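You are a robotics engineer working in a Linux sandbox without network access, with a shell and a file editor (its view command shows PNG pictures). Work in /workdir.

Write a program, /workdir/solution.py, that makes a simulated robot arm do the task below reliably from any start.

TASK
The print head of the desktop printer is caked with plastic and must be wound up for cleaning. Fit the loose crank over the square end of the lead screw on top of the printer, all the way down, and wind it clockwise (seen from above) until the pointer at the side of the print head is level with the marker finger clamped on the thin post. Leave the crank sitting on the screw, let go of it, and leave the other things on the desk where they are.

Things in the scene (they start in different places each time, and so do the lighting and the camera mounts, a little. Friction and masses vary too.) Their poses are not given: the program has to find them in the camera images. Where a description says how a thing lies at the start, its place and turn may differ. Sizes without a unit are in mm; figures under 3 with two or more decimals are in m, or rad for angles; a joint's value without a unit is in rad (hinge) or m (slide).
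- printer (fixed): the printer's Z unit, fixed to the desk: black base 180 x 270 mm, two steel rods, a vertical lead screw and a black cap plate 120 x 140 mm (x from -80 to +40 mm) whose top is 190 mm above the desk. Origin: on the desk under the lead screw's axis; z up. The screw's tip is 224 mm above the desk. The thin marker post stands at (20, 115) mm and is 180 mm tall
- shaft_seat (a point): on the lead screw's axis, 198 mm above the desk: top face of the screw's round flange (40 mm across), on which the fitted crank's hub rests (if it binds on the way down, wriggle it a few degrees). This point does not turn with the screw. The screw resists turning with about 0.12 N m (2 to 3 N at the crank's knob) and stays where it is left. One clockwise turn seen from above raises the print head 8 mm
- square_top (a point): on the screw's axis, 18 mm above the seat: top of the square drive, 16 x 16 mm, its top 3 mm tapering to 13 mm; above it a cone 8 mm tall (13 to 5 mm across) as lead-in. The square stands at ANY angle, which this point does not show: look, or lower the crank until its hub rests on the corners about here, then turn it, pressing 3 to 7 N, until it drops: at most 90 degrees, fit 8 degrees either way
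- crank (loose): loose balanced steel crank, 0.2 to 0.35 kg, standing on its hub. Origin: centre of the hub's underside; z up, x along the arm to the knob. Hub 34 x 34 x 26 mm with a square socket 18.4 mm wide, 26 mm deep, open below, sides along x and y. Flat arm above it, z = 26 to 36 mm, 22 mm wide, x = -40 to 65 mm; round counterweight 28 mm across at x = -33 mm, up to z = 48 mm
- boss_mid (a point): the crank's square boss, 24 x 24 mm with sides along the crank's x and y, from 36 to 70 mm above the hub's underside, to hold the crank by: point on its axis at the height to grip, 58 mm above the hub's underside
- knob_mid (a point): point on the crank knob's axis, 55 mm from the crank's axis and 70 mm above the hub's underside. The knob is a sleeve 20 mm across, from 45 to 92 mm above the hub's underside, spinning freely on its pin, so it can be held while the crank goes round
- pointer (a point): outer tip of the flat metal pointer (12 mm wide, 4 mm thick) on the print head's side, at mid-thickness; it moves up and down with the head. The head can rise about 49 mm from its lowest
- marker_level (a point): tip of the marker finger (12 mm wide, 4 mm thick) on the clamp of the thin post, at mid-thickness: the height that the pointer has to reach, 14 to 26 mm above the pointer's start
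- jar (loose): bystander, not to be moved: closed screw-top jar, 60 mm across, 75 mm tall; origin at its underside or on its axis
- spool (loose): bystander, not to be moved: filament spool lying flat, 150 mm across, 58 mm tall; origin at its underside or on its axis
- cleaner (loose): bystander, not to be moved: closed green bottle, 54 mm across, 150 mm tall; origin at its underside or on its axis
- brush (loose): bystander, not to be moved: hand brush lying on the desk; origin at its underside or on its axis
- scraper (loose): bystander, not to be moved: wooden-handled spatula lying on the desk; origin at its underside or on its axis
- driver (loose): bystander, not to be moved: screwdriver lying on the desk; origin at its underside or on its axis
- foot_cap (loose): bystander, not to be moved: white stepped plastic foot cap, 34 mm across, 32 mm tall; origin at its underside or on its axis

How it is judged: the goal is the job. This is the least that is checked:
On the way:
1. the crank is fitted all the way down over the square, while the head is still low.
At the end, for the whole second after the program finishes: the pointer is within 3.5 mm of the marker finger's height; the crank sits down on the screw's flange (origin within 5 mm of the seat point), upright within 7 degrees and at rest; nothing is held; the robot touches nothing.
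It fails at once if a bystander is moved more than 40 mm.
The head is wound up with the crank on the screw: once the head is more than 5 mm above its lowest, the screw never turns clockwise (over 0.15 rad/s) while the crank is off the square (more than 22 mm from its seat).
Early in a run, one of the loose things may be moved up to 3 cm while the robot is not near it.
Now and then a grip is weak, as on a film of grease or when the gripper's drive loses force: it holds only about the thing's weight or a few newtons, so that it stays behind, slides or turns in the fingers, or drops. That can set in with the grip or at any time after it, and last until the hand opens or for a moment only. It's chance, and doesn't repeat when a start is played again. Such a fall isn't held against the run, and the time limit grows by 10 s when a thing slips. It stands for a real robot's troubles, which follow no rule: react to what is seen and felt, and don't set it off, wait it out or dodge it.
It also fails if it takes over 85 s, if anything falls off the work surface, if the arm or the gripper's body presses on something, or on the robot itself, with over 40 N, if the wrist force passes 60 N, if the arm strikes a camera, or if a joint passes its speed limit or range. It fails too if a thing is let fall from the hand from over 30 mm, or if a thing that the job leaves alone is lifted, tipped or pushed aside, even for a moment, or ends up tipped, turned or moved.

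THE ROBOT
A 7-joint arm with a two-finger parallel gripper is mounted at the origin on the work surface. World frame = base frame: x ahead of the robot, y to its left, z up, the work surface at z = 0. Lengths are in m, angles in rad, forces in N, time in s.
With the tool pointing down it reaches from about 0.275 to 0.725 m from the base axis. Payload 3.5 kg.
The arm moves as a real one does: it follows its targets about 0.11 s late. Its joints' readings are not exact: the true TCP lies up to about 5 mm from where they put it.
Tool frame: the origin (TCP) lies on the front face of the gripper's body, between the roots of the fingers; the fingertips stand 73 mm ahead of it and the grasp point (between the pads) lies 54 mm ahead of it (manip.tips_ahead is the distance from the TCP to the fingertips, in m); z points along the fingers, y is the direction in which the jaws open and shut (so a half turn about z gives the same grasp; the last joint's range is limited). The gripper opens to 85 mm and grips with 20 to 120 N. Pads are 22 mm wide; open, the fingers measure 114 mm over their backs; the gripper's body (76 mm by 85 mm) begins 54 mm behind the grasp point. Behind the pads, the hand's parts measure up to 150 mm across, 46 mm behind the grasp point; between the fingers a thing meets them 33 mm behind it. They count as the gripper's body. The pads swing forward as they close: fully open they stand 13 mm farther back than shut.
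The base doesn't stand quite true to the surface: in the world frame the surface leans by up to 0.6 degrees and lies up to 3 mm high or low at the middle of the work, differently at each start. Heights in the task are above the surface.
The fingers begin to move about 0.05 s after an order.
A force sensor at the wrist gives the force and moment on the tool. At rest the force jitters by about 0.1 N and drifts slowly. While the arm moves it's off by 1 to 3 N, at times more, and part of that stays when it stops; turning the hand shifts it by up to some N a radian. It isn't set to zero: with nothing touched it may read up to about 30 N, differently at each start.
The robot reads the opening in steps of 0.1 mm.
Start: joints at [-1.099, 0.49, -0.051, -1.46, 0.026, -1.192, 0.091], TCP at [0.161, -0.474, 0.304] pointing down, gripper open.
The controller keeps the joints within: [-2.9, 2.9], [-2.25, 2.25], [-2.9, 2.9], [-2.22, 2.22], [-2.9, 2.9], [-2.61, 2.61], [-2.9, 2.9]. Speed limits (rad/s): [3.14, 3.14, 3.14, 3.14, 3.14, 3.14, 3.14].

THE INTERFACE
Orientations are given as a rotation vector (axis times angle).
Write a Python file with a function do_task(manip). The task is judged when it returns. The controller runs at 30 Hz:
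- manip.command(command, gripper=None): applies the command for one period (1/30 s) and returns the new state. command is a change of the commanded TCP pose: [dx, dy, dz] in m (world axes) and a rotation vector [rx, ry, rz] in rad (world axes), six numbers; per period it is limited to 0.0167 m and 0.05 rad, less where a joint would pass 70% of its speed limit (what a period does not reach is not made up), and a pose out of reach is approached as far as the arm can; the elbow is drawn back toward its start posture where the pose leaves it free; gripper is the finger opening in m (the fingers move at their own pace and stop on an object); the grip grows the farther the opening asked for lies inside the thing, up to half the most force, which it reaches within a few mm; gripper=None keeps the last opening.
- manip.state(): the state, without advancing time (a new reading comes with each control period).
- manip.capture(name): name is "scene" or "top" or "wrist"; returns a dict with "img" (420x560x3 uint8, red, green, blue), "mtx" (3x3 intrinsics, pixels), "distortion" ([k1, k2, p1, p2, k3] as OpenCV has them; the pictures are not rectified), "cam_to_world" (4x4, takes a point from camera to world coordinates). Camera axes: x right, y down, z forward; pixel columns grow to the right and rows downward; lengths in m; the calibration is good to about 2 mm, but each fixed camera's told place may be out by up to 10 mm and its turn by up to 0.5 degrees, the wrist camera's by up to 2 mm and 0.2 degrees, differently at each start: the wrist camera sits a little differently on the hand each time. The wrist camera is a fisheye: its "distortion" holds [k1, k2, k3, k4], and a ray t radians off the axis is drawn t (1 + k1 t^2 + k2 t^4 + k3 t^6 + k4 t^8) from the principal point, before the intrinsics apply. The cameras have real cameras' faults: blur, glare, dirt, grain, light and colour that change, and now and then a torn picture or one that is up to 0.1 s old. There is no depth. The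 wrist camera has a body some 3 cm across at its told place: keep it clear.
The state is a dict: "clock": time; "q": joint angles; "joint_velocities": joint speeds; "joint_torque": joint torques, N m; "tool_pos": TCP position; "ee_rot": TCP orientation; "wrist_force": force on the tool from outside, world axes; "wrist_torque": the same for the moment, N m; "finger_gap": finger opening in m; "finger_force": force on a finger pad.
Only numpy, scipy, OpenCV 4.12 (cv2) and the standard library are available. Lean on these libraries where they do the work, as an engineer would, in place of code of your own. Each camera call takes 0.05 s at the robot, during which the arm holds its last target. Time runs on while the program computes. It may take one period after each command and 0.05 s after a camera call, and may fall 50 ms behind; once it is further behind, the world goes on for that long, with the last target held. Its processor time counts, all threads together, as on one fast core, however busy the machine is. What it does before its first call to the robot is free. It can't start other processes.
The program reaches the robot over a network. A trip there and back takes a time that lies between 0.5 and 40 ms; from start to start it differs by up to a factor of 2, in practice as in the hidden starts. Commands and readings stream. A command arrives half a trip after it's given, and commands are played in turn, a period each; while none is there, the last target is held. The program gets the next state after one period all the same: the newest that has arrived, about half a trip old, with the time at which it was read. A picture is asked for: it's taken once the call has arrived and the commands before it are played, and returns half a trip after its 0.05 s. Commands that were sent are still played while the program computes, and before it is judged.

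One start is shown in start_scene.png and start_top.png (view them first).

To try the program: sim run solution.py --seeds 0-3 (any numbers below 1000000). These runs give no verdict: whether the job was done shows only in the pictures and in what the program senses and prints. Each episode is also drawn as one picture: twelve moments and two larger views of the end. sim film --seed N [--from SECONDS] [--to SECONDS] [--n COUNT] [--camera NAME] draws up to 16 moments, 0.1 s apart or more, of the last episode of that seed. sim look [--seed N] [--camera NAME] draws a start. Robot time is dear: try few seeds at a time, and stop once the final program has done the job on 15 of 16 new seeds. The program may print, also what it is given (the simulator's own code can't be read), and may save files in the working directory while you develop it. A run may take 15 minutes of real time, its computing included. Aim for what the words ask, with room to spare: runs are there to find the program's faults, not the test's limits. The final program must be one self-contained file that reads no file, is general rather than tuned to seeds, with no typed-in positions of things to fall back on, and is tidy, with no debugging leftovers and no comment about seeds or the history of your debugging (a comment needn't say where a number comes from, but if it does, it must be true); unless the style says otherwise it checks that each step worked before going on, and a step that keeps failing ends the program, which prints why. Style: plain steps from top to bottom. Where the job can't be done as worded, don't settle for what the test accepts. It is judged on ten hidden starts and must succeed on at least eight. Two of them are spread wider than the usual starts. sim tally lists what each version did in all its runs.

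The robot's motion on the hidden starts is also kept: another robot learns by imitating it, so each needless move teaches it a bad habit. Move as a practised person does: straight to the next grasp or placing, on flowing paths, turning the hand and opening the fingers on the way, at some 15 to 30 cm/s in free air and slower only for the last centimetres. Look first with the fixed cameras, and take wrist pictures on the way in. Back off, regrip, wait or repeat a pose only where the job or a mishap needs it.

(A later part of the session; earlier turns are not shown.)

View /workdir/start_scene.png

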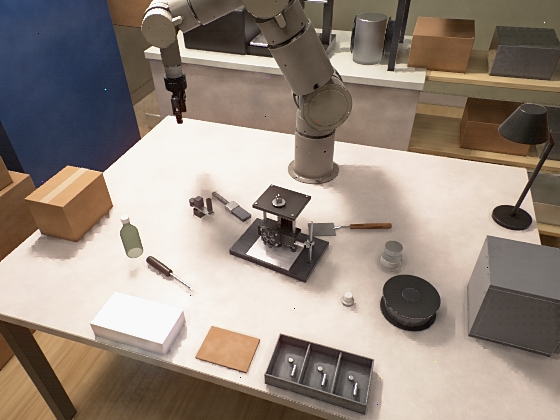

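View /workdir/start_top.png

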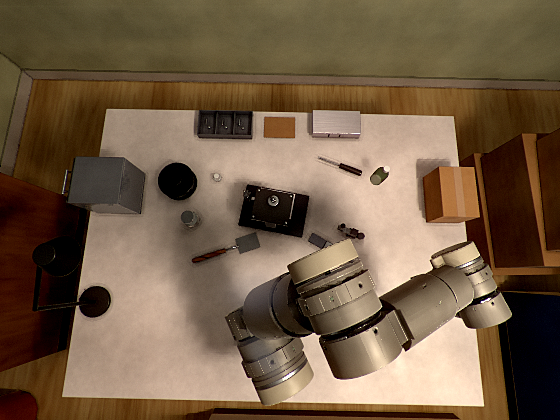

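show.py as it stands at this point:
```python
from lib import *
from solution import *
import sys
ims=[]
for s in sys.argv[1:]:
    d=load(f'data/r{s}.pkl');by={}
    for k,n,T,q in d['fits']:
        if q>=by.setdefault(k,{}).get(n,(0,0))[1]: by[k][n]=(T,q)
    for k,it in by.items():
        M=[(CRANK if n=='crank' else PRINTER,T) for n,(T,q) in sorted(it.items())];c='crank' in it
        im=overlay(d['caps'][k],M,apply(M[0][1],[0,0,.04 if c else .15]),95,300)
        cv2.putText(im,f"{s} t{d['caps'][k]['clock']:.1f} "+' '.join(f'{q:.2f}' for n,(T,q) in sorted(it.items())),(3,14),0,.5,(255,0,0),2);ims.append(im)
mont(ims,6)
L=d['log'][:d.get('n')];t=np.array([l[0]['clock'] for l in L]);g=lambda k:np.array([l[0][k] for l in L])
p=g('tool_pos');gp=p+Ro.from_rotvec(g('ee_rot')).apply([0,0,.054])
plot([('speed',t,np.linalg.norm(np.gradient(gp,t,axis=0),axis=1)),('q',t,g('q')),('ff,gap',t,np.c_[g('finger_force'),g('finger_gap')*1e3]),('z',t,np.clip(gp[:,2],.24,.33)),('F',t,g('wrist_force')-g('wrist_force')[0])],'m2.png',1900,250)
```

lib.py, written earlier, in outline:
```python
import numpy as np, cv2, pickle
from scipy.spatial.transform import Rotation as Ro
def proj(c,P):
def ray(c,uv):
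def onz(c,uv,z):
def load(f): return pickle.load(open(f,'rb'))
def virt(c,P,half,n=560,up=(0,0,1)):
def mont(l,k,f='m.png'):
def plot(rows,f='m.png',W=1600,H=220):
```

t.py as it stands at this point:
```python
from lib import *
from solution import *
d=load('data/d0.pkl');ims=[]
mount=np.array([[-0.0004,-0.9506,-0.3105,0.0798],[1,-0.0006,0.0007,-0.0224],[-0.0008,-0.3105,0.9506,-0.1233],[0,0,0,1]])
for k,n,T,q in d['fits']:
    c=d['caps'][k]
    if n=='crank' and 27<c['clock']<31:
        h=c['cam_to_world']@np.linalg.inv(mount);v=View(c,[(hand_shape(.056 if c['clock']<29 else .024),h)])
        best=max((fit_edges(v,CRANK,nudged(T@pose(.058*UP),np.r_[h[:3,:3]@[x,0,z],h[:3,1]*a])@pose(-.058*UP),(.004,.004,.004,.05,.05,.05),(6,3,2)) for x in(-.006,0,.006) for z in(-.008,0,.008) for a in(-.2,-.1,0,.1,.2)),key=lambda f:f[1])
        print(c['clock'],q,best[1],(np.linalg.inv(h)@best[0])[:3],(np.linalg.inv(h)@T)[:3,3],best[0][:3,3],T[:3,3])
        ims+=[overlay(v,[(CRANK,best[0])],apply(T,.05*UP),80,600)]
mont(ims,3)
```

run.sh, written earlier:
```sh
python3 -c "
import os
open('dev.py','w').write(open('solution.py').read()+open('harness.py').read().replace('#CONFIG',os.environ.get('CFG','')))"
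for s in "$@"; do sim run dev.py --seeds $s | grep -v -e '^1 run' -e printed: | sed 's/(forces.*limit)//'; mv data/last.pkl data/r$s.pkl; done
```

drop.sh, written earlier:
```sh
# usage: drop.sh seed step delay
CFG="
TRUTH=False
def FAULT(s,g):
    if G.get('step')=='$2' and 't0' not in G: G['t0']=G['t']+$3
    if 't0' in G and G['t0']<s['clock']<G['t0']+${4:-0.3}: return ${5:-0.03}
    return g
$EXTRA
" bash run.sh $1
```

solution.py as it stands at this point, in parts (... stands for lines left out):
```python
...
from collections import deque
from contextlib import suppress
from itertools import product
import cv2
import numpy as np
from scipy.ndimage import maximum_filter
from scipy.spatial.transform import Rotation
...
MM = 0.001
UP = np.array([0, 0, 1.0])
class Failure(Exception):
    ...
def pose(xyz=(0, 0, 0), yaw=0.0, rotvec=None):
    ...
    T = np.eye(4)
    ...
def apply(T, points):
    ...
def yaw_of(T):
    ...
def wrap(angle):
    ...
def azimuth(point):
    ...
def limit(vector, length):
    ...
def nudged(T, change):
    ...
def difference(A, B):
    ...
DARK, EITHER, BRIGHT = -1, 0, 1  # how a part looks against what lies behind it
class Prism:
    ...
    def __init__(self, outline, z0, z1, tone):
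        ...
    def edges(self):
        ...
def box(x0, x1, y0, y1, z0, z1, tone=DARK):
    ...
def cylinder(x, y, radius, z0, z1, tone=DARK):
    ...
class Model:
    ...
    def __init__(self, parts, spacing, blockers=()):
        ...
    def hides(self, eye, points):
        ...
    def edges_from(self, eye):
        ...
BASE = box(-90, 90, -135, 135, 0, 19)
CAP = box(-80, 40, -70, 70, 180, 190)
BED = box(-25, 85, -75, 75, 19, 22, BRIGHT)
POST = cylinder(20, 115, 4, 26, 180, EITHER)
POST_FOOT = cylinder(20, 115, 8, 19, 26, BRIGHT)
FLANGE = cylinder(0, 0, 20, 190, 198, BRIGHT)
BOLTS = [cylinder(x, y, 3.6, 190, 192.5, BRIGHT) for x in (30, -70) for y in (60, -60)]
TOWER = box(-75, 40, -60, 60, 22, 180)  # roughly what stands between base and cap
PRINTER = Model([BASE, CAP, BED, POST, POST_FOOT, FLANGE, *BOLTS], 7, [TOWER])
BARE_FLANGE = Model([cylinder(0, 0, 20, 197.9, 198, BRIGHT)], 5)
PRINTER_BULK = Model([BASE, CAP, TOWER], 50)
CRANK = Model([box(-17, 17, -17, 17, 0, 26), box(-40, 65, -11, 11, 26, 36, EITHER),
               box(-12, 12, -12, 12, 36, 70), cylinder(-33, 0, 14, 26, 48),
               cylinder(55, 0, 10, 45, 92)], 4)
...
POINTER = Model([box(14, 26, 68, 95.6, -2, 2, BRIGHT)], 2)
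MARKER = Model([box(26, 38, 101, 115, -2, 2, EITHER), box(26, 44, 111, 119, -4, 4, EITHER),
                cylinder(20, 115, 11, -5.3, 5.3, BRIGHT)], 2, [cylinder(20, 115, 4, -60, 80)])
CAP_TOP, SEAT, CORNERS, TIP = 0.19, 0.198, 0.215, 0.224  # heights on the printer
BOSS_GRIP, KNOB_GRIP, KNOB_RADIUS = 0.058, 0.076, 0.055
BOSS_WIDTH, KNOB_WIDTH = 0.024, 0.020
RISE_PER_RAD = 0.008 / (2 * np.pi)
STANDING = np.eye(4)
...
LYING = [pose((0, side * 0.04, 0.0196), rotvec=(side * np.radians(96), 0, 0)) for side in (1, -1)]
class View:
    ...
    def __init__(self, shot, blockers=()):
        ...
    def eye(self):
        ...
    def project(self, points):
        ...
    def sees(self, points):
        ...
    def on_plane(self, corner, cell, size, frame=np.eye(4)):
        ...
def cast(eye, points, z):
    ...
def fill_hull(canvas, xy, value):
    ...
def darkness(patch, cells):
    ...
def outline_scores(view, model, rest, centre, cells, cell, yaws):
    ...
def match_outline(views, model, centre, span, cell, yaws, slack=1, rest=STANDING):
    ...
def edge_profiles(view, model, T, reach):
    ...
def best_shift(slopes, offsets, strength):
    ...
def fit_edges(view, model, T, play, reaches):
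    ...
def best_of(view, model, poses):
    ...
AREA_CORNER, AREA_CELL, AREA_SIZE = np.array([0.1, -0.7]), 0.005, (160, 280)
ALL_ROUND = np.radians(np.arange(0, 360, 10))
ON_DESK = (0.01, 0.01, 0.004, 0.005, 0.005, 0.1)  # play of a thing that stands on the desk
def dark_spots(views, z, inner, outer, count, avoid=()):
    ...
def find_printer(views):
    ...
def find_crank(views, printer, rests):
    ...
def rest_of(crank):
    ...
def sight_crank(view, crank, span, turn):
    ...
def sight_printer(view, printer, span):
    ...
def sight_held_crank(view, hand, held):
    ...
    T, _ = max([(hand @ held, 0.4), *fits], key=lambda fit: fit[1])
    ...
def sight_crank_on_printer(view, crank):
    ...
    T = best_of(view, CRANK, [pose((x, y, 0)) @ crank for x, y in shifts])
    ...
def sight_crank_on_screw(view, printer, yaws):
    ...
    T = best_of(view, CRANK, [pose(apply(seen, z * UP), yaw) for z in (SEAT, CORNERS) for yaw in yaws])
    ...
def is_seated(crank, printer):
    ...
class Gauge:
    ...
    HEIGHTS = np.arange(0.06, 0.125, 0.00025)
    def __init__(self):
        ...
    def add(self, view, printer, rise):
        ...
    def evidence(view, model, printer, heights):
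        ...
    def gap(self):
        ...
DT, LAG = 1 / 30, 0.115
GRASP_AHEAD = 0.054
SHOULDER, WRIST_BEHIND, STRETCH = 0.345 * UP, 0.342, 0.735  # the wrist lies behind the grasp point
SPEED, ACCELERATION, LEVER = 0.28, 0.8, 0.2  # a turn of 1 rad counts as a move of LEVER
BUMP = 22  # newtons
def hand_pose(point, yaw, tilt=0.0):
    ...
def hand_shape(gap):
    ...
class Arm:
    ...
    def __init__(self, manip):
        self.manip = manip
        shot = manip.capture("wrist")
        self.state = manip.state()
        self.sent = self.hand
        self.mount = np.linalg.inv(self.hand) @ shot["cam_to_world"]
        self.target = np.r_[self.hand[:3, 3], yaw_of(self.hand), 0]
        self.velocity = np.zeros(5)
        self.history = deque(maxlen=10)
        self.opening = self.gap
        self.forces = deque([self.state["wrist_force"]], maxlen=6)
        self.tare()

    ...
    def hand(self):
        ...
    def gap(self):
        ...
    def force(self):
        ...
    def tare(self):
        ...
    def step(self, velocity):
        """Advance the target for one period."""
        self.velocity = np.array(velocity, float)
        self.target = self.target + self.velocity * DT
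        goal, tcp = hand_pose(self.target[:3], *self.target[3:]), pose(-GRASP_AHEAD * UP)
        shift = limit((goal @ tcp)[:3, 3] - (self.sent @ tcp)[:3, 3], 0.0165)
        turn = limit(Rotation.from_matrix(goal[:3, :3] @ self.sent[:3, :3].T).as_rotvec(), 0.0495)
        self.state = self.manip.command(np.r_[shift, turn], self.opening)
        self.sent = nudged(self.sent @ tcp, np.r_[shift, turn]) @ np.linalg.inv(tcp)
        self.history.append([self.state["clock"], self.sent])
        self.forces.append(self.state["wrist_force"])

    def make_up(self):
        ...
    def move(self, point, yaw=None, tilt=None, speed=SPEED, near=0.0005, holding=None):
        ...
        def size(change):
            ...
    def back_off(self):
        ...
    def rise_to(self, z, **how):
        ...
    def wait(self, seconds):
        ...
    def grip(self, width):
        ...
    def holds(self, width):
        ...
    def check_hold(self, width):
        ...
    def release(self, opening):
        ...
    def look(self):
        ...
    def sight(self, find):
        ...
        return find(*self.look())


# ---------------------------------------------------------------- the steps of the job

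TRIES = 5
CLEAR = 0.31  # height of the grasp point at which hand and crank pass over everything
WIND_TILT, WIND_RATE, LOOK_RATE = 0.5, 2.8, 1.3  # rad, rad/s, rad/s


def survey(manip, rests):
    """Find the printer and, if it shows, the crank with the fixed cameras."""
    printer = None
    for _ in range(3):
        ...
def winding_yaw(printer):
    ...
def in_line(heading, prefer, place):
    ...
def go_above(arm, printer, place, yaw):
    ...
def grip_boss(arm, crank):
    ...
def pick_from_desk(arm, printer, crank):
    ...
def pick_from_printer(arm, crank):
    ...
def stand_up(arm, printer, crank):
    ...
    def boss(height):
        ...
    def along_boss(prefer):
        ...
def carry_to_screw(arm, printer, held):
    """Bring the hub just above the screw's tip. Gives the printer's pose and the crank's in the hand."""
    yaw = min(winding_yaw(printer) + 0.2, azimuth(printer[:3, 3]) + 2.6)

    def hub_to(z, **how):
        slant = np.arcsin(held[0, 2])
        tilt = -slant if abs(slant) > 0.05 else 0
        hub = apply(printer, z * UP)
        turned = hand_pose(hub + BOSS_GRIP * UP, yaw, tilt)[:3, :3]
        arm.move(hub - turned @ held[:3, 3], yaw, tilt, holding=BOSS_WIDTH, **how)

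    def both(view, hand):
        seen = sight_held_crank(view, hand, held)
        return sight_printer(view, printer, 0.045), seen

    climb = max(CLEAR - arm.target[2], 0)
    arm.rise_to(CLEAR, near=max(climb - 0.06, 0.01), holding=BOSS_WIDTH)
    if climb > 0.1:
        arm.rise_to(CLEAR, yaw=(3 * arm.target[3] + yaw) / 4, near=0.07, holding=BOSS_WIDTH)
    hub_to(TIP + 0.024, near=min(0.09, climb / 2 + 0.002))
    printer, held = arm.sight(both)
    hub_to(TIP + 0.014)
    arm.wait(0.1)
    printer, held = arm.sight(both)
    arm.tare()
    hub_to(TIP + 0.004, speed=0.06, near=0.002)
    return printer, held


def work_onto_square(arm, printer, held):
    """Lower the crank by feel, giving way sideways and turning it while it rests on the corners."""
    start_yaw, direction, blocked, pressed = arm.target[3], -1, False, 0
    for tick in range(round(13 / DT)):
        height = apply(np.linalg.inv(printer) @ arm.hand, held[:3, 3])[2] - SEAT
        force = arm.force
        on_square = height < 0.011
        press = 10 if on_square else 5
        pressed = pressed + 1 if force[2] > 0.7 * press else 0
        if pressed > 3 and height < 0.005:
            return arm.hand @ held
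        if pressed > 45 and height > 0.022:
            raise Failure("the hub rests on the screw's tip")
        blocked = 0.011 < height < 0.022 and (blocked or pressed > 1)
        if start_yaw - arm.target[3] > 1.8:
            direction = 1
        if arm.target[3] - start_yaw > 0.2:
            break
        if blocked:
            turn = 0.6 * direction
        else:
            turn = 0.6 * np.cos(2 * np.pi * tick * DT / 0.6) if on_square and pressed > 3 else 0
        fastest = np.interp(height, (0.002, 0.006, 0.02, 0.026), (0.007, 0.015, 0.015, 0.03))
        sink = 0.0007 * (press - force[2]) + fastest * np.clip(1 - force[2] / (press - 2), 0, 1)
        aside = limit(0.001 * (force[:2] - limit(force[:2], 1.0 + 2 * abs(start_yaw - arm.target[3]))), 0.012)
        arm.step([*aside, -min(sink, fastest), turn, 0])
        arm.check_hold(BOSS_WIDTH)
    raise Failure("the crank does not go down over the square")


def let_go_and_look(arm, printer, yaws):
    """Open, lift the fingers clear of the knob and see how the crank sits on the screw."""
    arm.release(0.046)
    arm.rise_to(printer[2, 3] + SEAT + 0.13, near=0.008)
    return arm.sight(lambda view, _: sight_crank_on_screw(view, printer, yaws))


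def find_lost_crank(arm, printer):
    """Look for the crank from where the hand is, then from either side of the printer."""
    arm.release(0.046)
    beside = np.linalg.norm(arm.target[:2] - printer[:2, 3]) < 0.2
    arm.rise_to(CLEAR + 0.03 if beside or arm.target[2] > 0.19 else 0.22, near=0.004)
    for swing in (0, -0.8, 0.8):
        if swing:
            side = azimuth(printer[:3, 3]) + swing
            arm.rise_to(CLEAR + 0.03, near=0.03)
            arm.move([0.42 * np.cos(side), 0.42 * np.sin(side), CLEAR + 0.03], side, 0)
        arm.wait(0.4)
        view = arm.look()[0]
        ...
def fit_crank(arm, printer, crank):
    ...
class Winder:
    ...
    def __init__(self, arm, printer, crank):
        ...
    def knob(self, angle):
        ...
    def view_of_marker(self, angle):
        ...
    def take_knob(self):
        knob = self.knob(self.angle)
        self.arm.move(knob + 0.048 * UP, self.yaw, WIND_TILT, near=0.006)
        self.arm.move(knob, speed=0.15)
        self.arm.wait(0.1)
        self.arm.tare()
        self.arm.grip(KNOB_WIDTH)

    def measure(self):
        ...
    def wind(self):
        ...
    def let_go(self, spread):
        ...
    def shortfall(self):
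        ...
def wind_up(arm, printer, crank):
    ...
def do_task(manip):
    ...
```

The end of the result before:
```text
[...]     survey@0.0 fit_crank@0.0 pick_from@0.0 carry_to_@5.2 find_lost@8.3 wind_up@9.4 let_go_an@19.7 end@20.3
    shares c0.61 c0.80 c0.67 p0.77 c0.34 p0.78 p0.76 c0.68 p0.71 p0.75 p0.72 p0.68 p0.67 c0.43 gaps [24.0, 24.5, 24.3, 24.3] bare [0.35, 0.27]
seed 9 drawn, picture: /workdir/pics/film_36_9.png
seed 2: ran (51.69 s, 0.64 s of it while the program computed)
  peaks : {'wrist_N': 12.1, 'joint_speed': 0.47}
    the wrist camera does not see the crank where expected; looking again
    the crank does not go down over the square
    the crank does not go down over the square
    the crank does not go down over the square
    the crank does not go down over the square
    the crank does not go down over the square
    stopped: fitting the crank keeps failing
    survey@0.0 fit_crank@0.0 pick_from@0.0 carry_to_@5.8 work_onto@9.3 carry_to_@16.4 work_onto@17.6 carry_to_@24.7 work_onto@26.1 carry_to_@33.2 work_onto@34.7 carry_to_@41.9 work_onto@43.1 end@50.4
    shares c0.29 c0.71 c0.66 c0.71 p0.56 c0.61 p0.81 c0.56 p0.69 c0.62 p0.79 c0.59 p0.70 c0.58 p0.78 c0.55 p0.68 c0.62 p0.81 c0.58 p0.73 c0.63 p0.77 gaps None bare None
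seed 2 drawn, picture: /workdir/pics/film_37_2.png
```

```bash
cd /workdir; cp data/r3.pkl data/d3.pkl; python3 show.py 2; cat > ins.py <<'E'
from lib import *
from solution import *
import sys
rows=[]
for s in sys.argv[1:]:
    d=load(f'data/r{s}.pkl');M=d['marks'];i=[m[0] for m in M].index('work_onto_square');L=d['log'][M[i][2]-3:M[i+1][2]]
    t=np.array([l[0]['clock'] for l in L]);g=lambda k:np.array([l[0][k] for l in L]);p=g('tool_pos');y=np.unwrap([yaw_of(pose(rotvec=r)) for r in g('ee_rot')])
    rows+=[(s+' xyz mm, yaw/10 deg',t,np.c_[(p-p[0])*1e3,np.degrees(y-y[0])/10]),('F, Tz*20',t,np.c_[g('wrist_force')-g('wrist_force')[0],20*(g('wrist_torque')-g('wrist_torque')[0])[:,2]])]
plot(rows,'m2.png',1500,260)
E
python3 ins.py 2 0 3
```

View /workdir/m.png

View /workdir/m2.png

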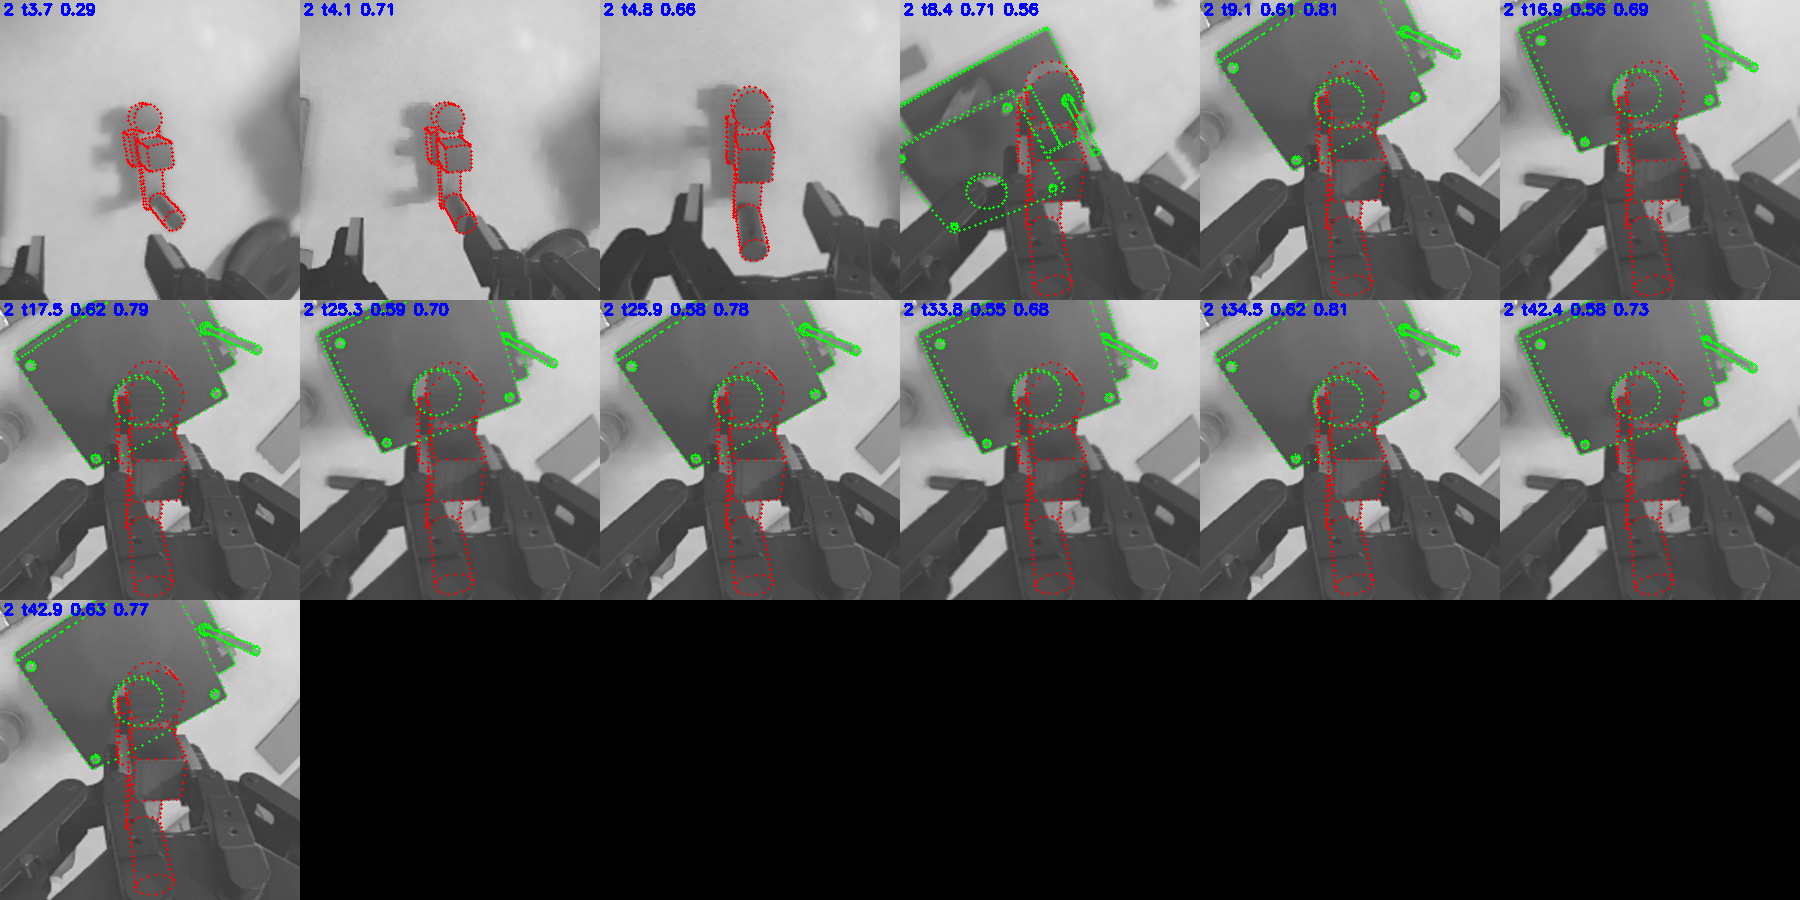

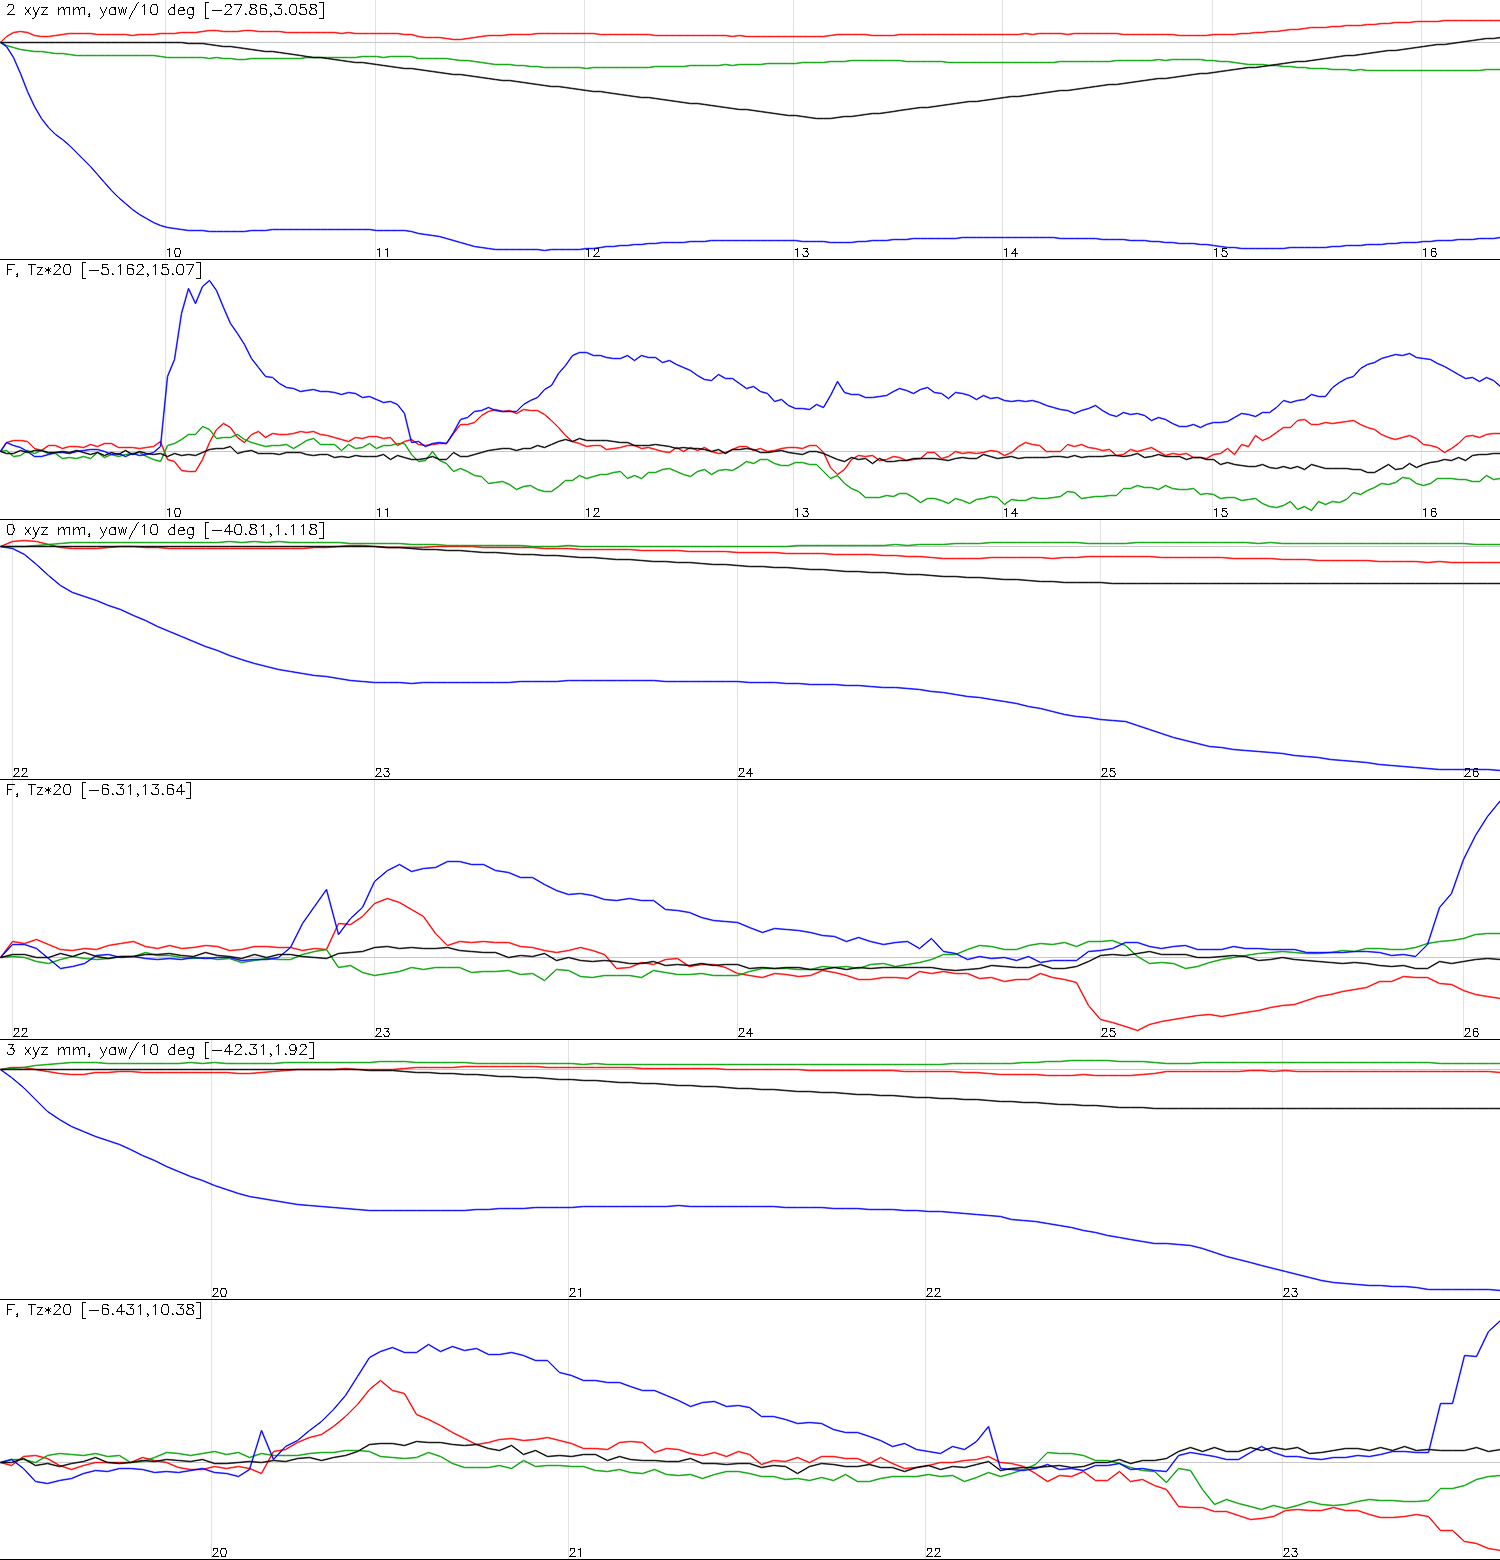

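```bash
cd /workdir; cat > e4.py <<'E'
exec(open('ed.py').read())
sub('''        self.forces = deque([self.state["wrist_force"]], maxlen=6)
''','''        self.loads = deque([np.r_[self.state["wrist_force"], self.state["wrist_torque"]]], maxlen=5)
''')
between("    @property\n    def force","    def step",'''    @property
    def load(self):
        """Force and moment on the tool, counted from the last tare."""
        return np.mean(list(self.loads)[-2:], 0) - self.bias

    @property
    def force(self):
        return self.load[:3]

    def tare(self):
        self.bias = np.mean(self.loads, 0)

''')
sub('self.forces.append(self.state["wrist_force"])','self.loads.append(np.r_[self.state["wrist_force"], self.state["wrist_torque"]])')
sub("    hub_to(TIP + 0.004, speed=0.06, near=0.002)\n","    hub_to(TIP + 0.006, speed=0.05, near=0.002)\n")
between("def work_onto_square","def let_go_and_look",'''def work_onto_square(arm, printer, held):
    """Lower the crank by feel, giving way sideways and turning it while it rests on the corners."""
    start_yaw, direction, pressed = arm.target[3], -1, 0
    highest_rest = None
    touched = False
    for tick in range(round(14 / DT)):
        hub = apply(arm.hand, held[:3, 3])
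        height = apply(np.linalg.inv(printer), hub)[2] - SEAT
        turned = start_yaw - arm.target[3]
        push = arm.force[2]
        on_square, on_corners = height < 0.011, 0.011 <= height < 0.022
        pressed = pressed + 1 if push > (7.5 if on_square else 3.5) else 0
        if pressed > 3 and height < 0.005:
            return arm.hand @ held
        if pressed > 45 and height > 0.022:
            raise Failure("the hub rests on the screw's tip")

        # The hub sinks down the taper as the fit comes near: turn more slowly then and press more.
        press, turn = (11 if on_square else 5), 0
        if on_corners and (pressed > 1 or highest_rest is not None):
            highest_rest = max(height, highest_rest or 0)
            nearness = np.interp(highest_rest - height, (0.001, 0.0024), (0, 1))
            press += 3 * nearness
            turn = direction * (0.8 - 0.55 * nearness) * np.clip(push / 3, 0.4, 1)
        elif on_square and pressed > 3:
            turn = 0.6 * np.cos(2 * np.pi * tick * DT / 0.6)  # it binds: wriggle
        if turned > 1.8:
            direction = 1
        if turned < -0.2:
            break

        # The moment tells a sideways force on the hub more cleanly than the force reading does.
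        sideways = np.array([-arm.load[4], arm.load[3]]) / SENSOR_TO_HUB
        sideways -= limit(sideways, 0.5 + 0.5 * abs(turned))
        touched |= sideways.any() or height < 0.02
        aside = 0.0013 * sideways if touched else 3 * (apply(printer, TIP * UP) - hub)[:2]
        fastest = np.interp(height, (0.002, 0.006, 0.013, 0.016, 0.02, 0.026), (0.007, 0.018, 0.018, 0.011, 0.011, 0.03))
        sink = 0.0008 * (press - push) + fastest * np.clip(1 - push / (press - 1.5), 0, 1)
        arm.step([*limit(aside, 0.012), -min(sink, fastest), turn, 0])
        arm.check_hold(BOSS_WIDTH)
    raise Failure("the crank does not go down over the square")


''')
sub("WIND_TILT,","SENSOR_TO_HUB = 0.25\nWIND_TILT,")
save()
E
python3 e4.py; bash drop.sh 2 wind_up 3.2 .5 .028; bash run.sh 4 6; python3 ins.py 2 4 6
cat > t.py <<'E'
from lib import *
from solution import *
d=load('data/d3.pkl');c=[c for c in d['caps'] if c['clock']>6.1][0];cv2.imwrite('m.png',c['img'][...,::-1])
E
python3 t.py
```

View /workdir/m2.png

View /workdir/m.png

```text
seed 2: ran (23.08 s, 0.43 s of it while the program computed)
  peaks : {'wrist_N': 13.36, 'joint_speed': 0.47}
    the wrist camera does not see the crank where expected; looking again
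    done: the head is wound up by 17.0 mm
    survey@0.0 fit_crank@0.0 pick_from@0.0 carry_to_@5.8 work_onto@9.3 let_go_an@12.2 wind_up@12.9 let_go_an@21.0 end@21.6
    shares c0.35 c0.68 c0.66 c0.66 p0.53 c0.57 p0.78 p0.70 c0.41 p0.66 p0.64 p0.67 p0.66 p0.66 c0.45 gaps [17.5, 17.0, 17.0, 17.0] bare [0.22, 0.32]
    printer [ 0.5441 -0.0939 -0.0017] -0.34 felt [  0.5095  -3.375  197.4367] held [-1.      0.0037 -0.0045 -0.0017  0.0011  0.0587]
seed 2 drawn, picture: /workdir/pics/film_38_2.png
seed 4: ran (26.22 s, 0.53 s of it while the program computed)
  peaks : {'wrist_N': 19.55, 'joint_speed': 0.45}
    done: the head is wound up by 22.5 mm
    survey@0.0 fit_crank@0.0 pick_from@0.0 carry_to_@4.0 work_onto@7.2 let_go_an@9.5 wind_up@10.2 let_go_an@19.7 end@20.3
    shares c0.51 c0.82 c0.72 p0.62 c0.74 p0.82 p0.70 c0.64 p0.78 p0.74 p0.79 p0.76 p0.59 c0.61 gaps [21.8, 22.3, 22.5, 22.5] bare [0.36, 0.59]
    printer [0.5076 0.1057 0.0004] -0.34 felt [  1.2627  -0.1944 198.576 ] held [ 1.     -0.0001  0.0084  0.0001  0.0005  0.0581]
    CLOSE-UP pointer 101.5 marker 101.8 error -0.2
seed 4 drawn, picture: /workdir/pics/film_39_4.png
seed 6: ran (28.36 s, 0.59 s of it while the program computed)
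  peaks : {'wrist_N': 10.28, 'joint_speed': 0.48}
    done: the head is wound up by 19.3 mm
    survey@0.0 fit_crank@0.0 pick_from@0.0 carry_to_@3.4 work_onto@6.7 let_go_an@11.7 wind_up@12.4 let_go_an@21.9 end@22.5
    shares c0.51 c0.72 c0.70 p0.82 c0.72 p0.80 p0.78 c0.74 p0.72 p0.69 p0.70 p0.72 p0.66 c0.65 gaps [18.8, 16.3, 19.3, 19.3] bare [0.36, 0.54]
    printer [0.6324 0.0579 0.0027] -0.11 felt [ -0.0465  -3.0914 197.7715] held [ 0.9999  0.0018  0.0167 -0.0005  0.0011  0.0582]
    CLOSE-UP pointer 101.0 marker 101.5 error -0.5
seed 6 drawn, picture: /workdir/pics/film_40_6.png
```

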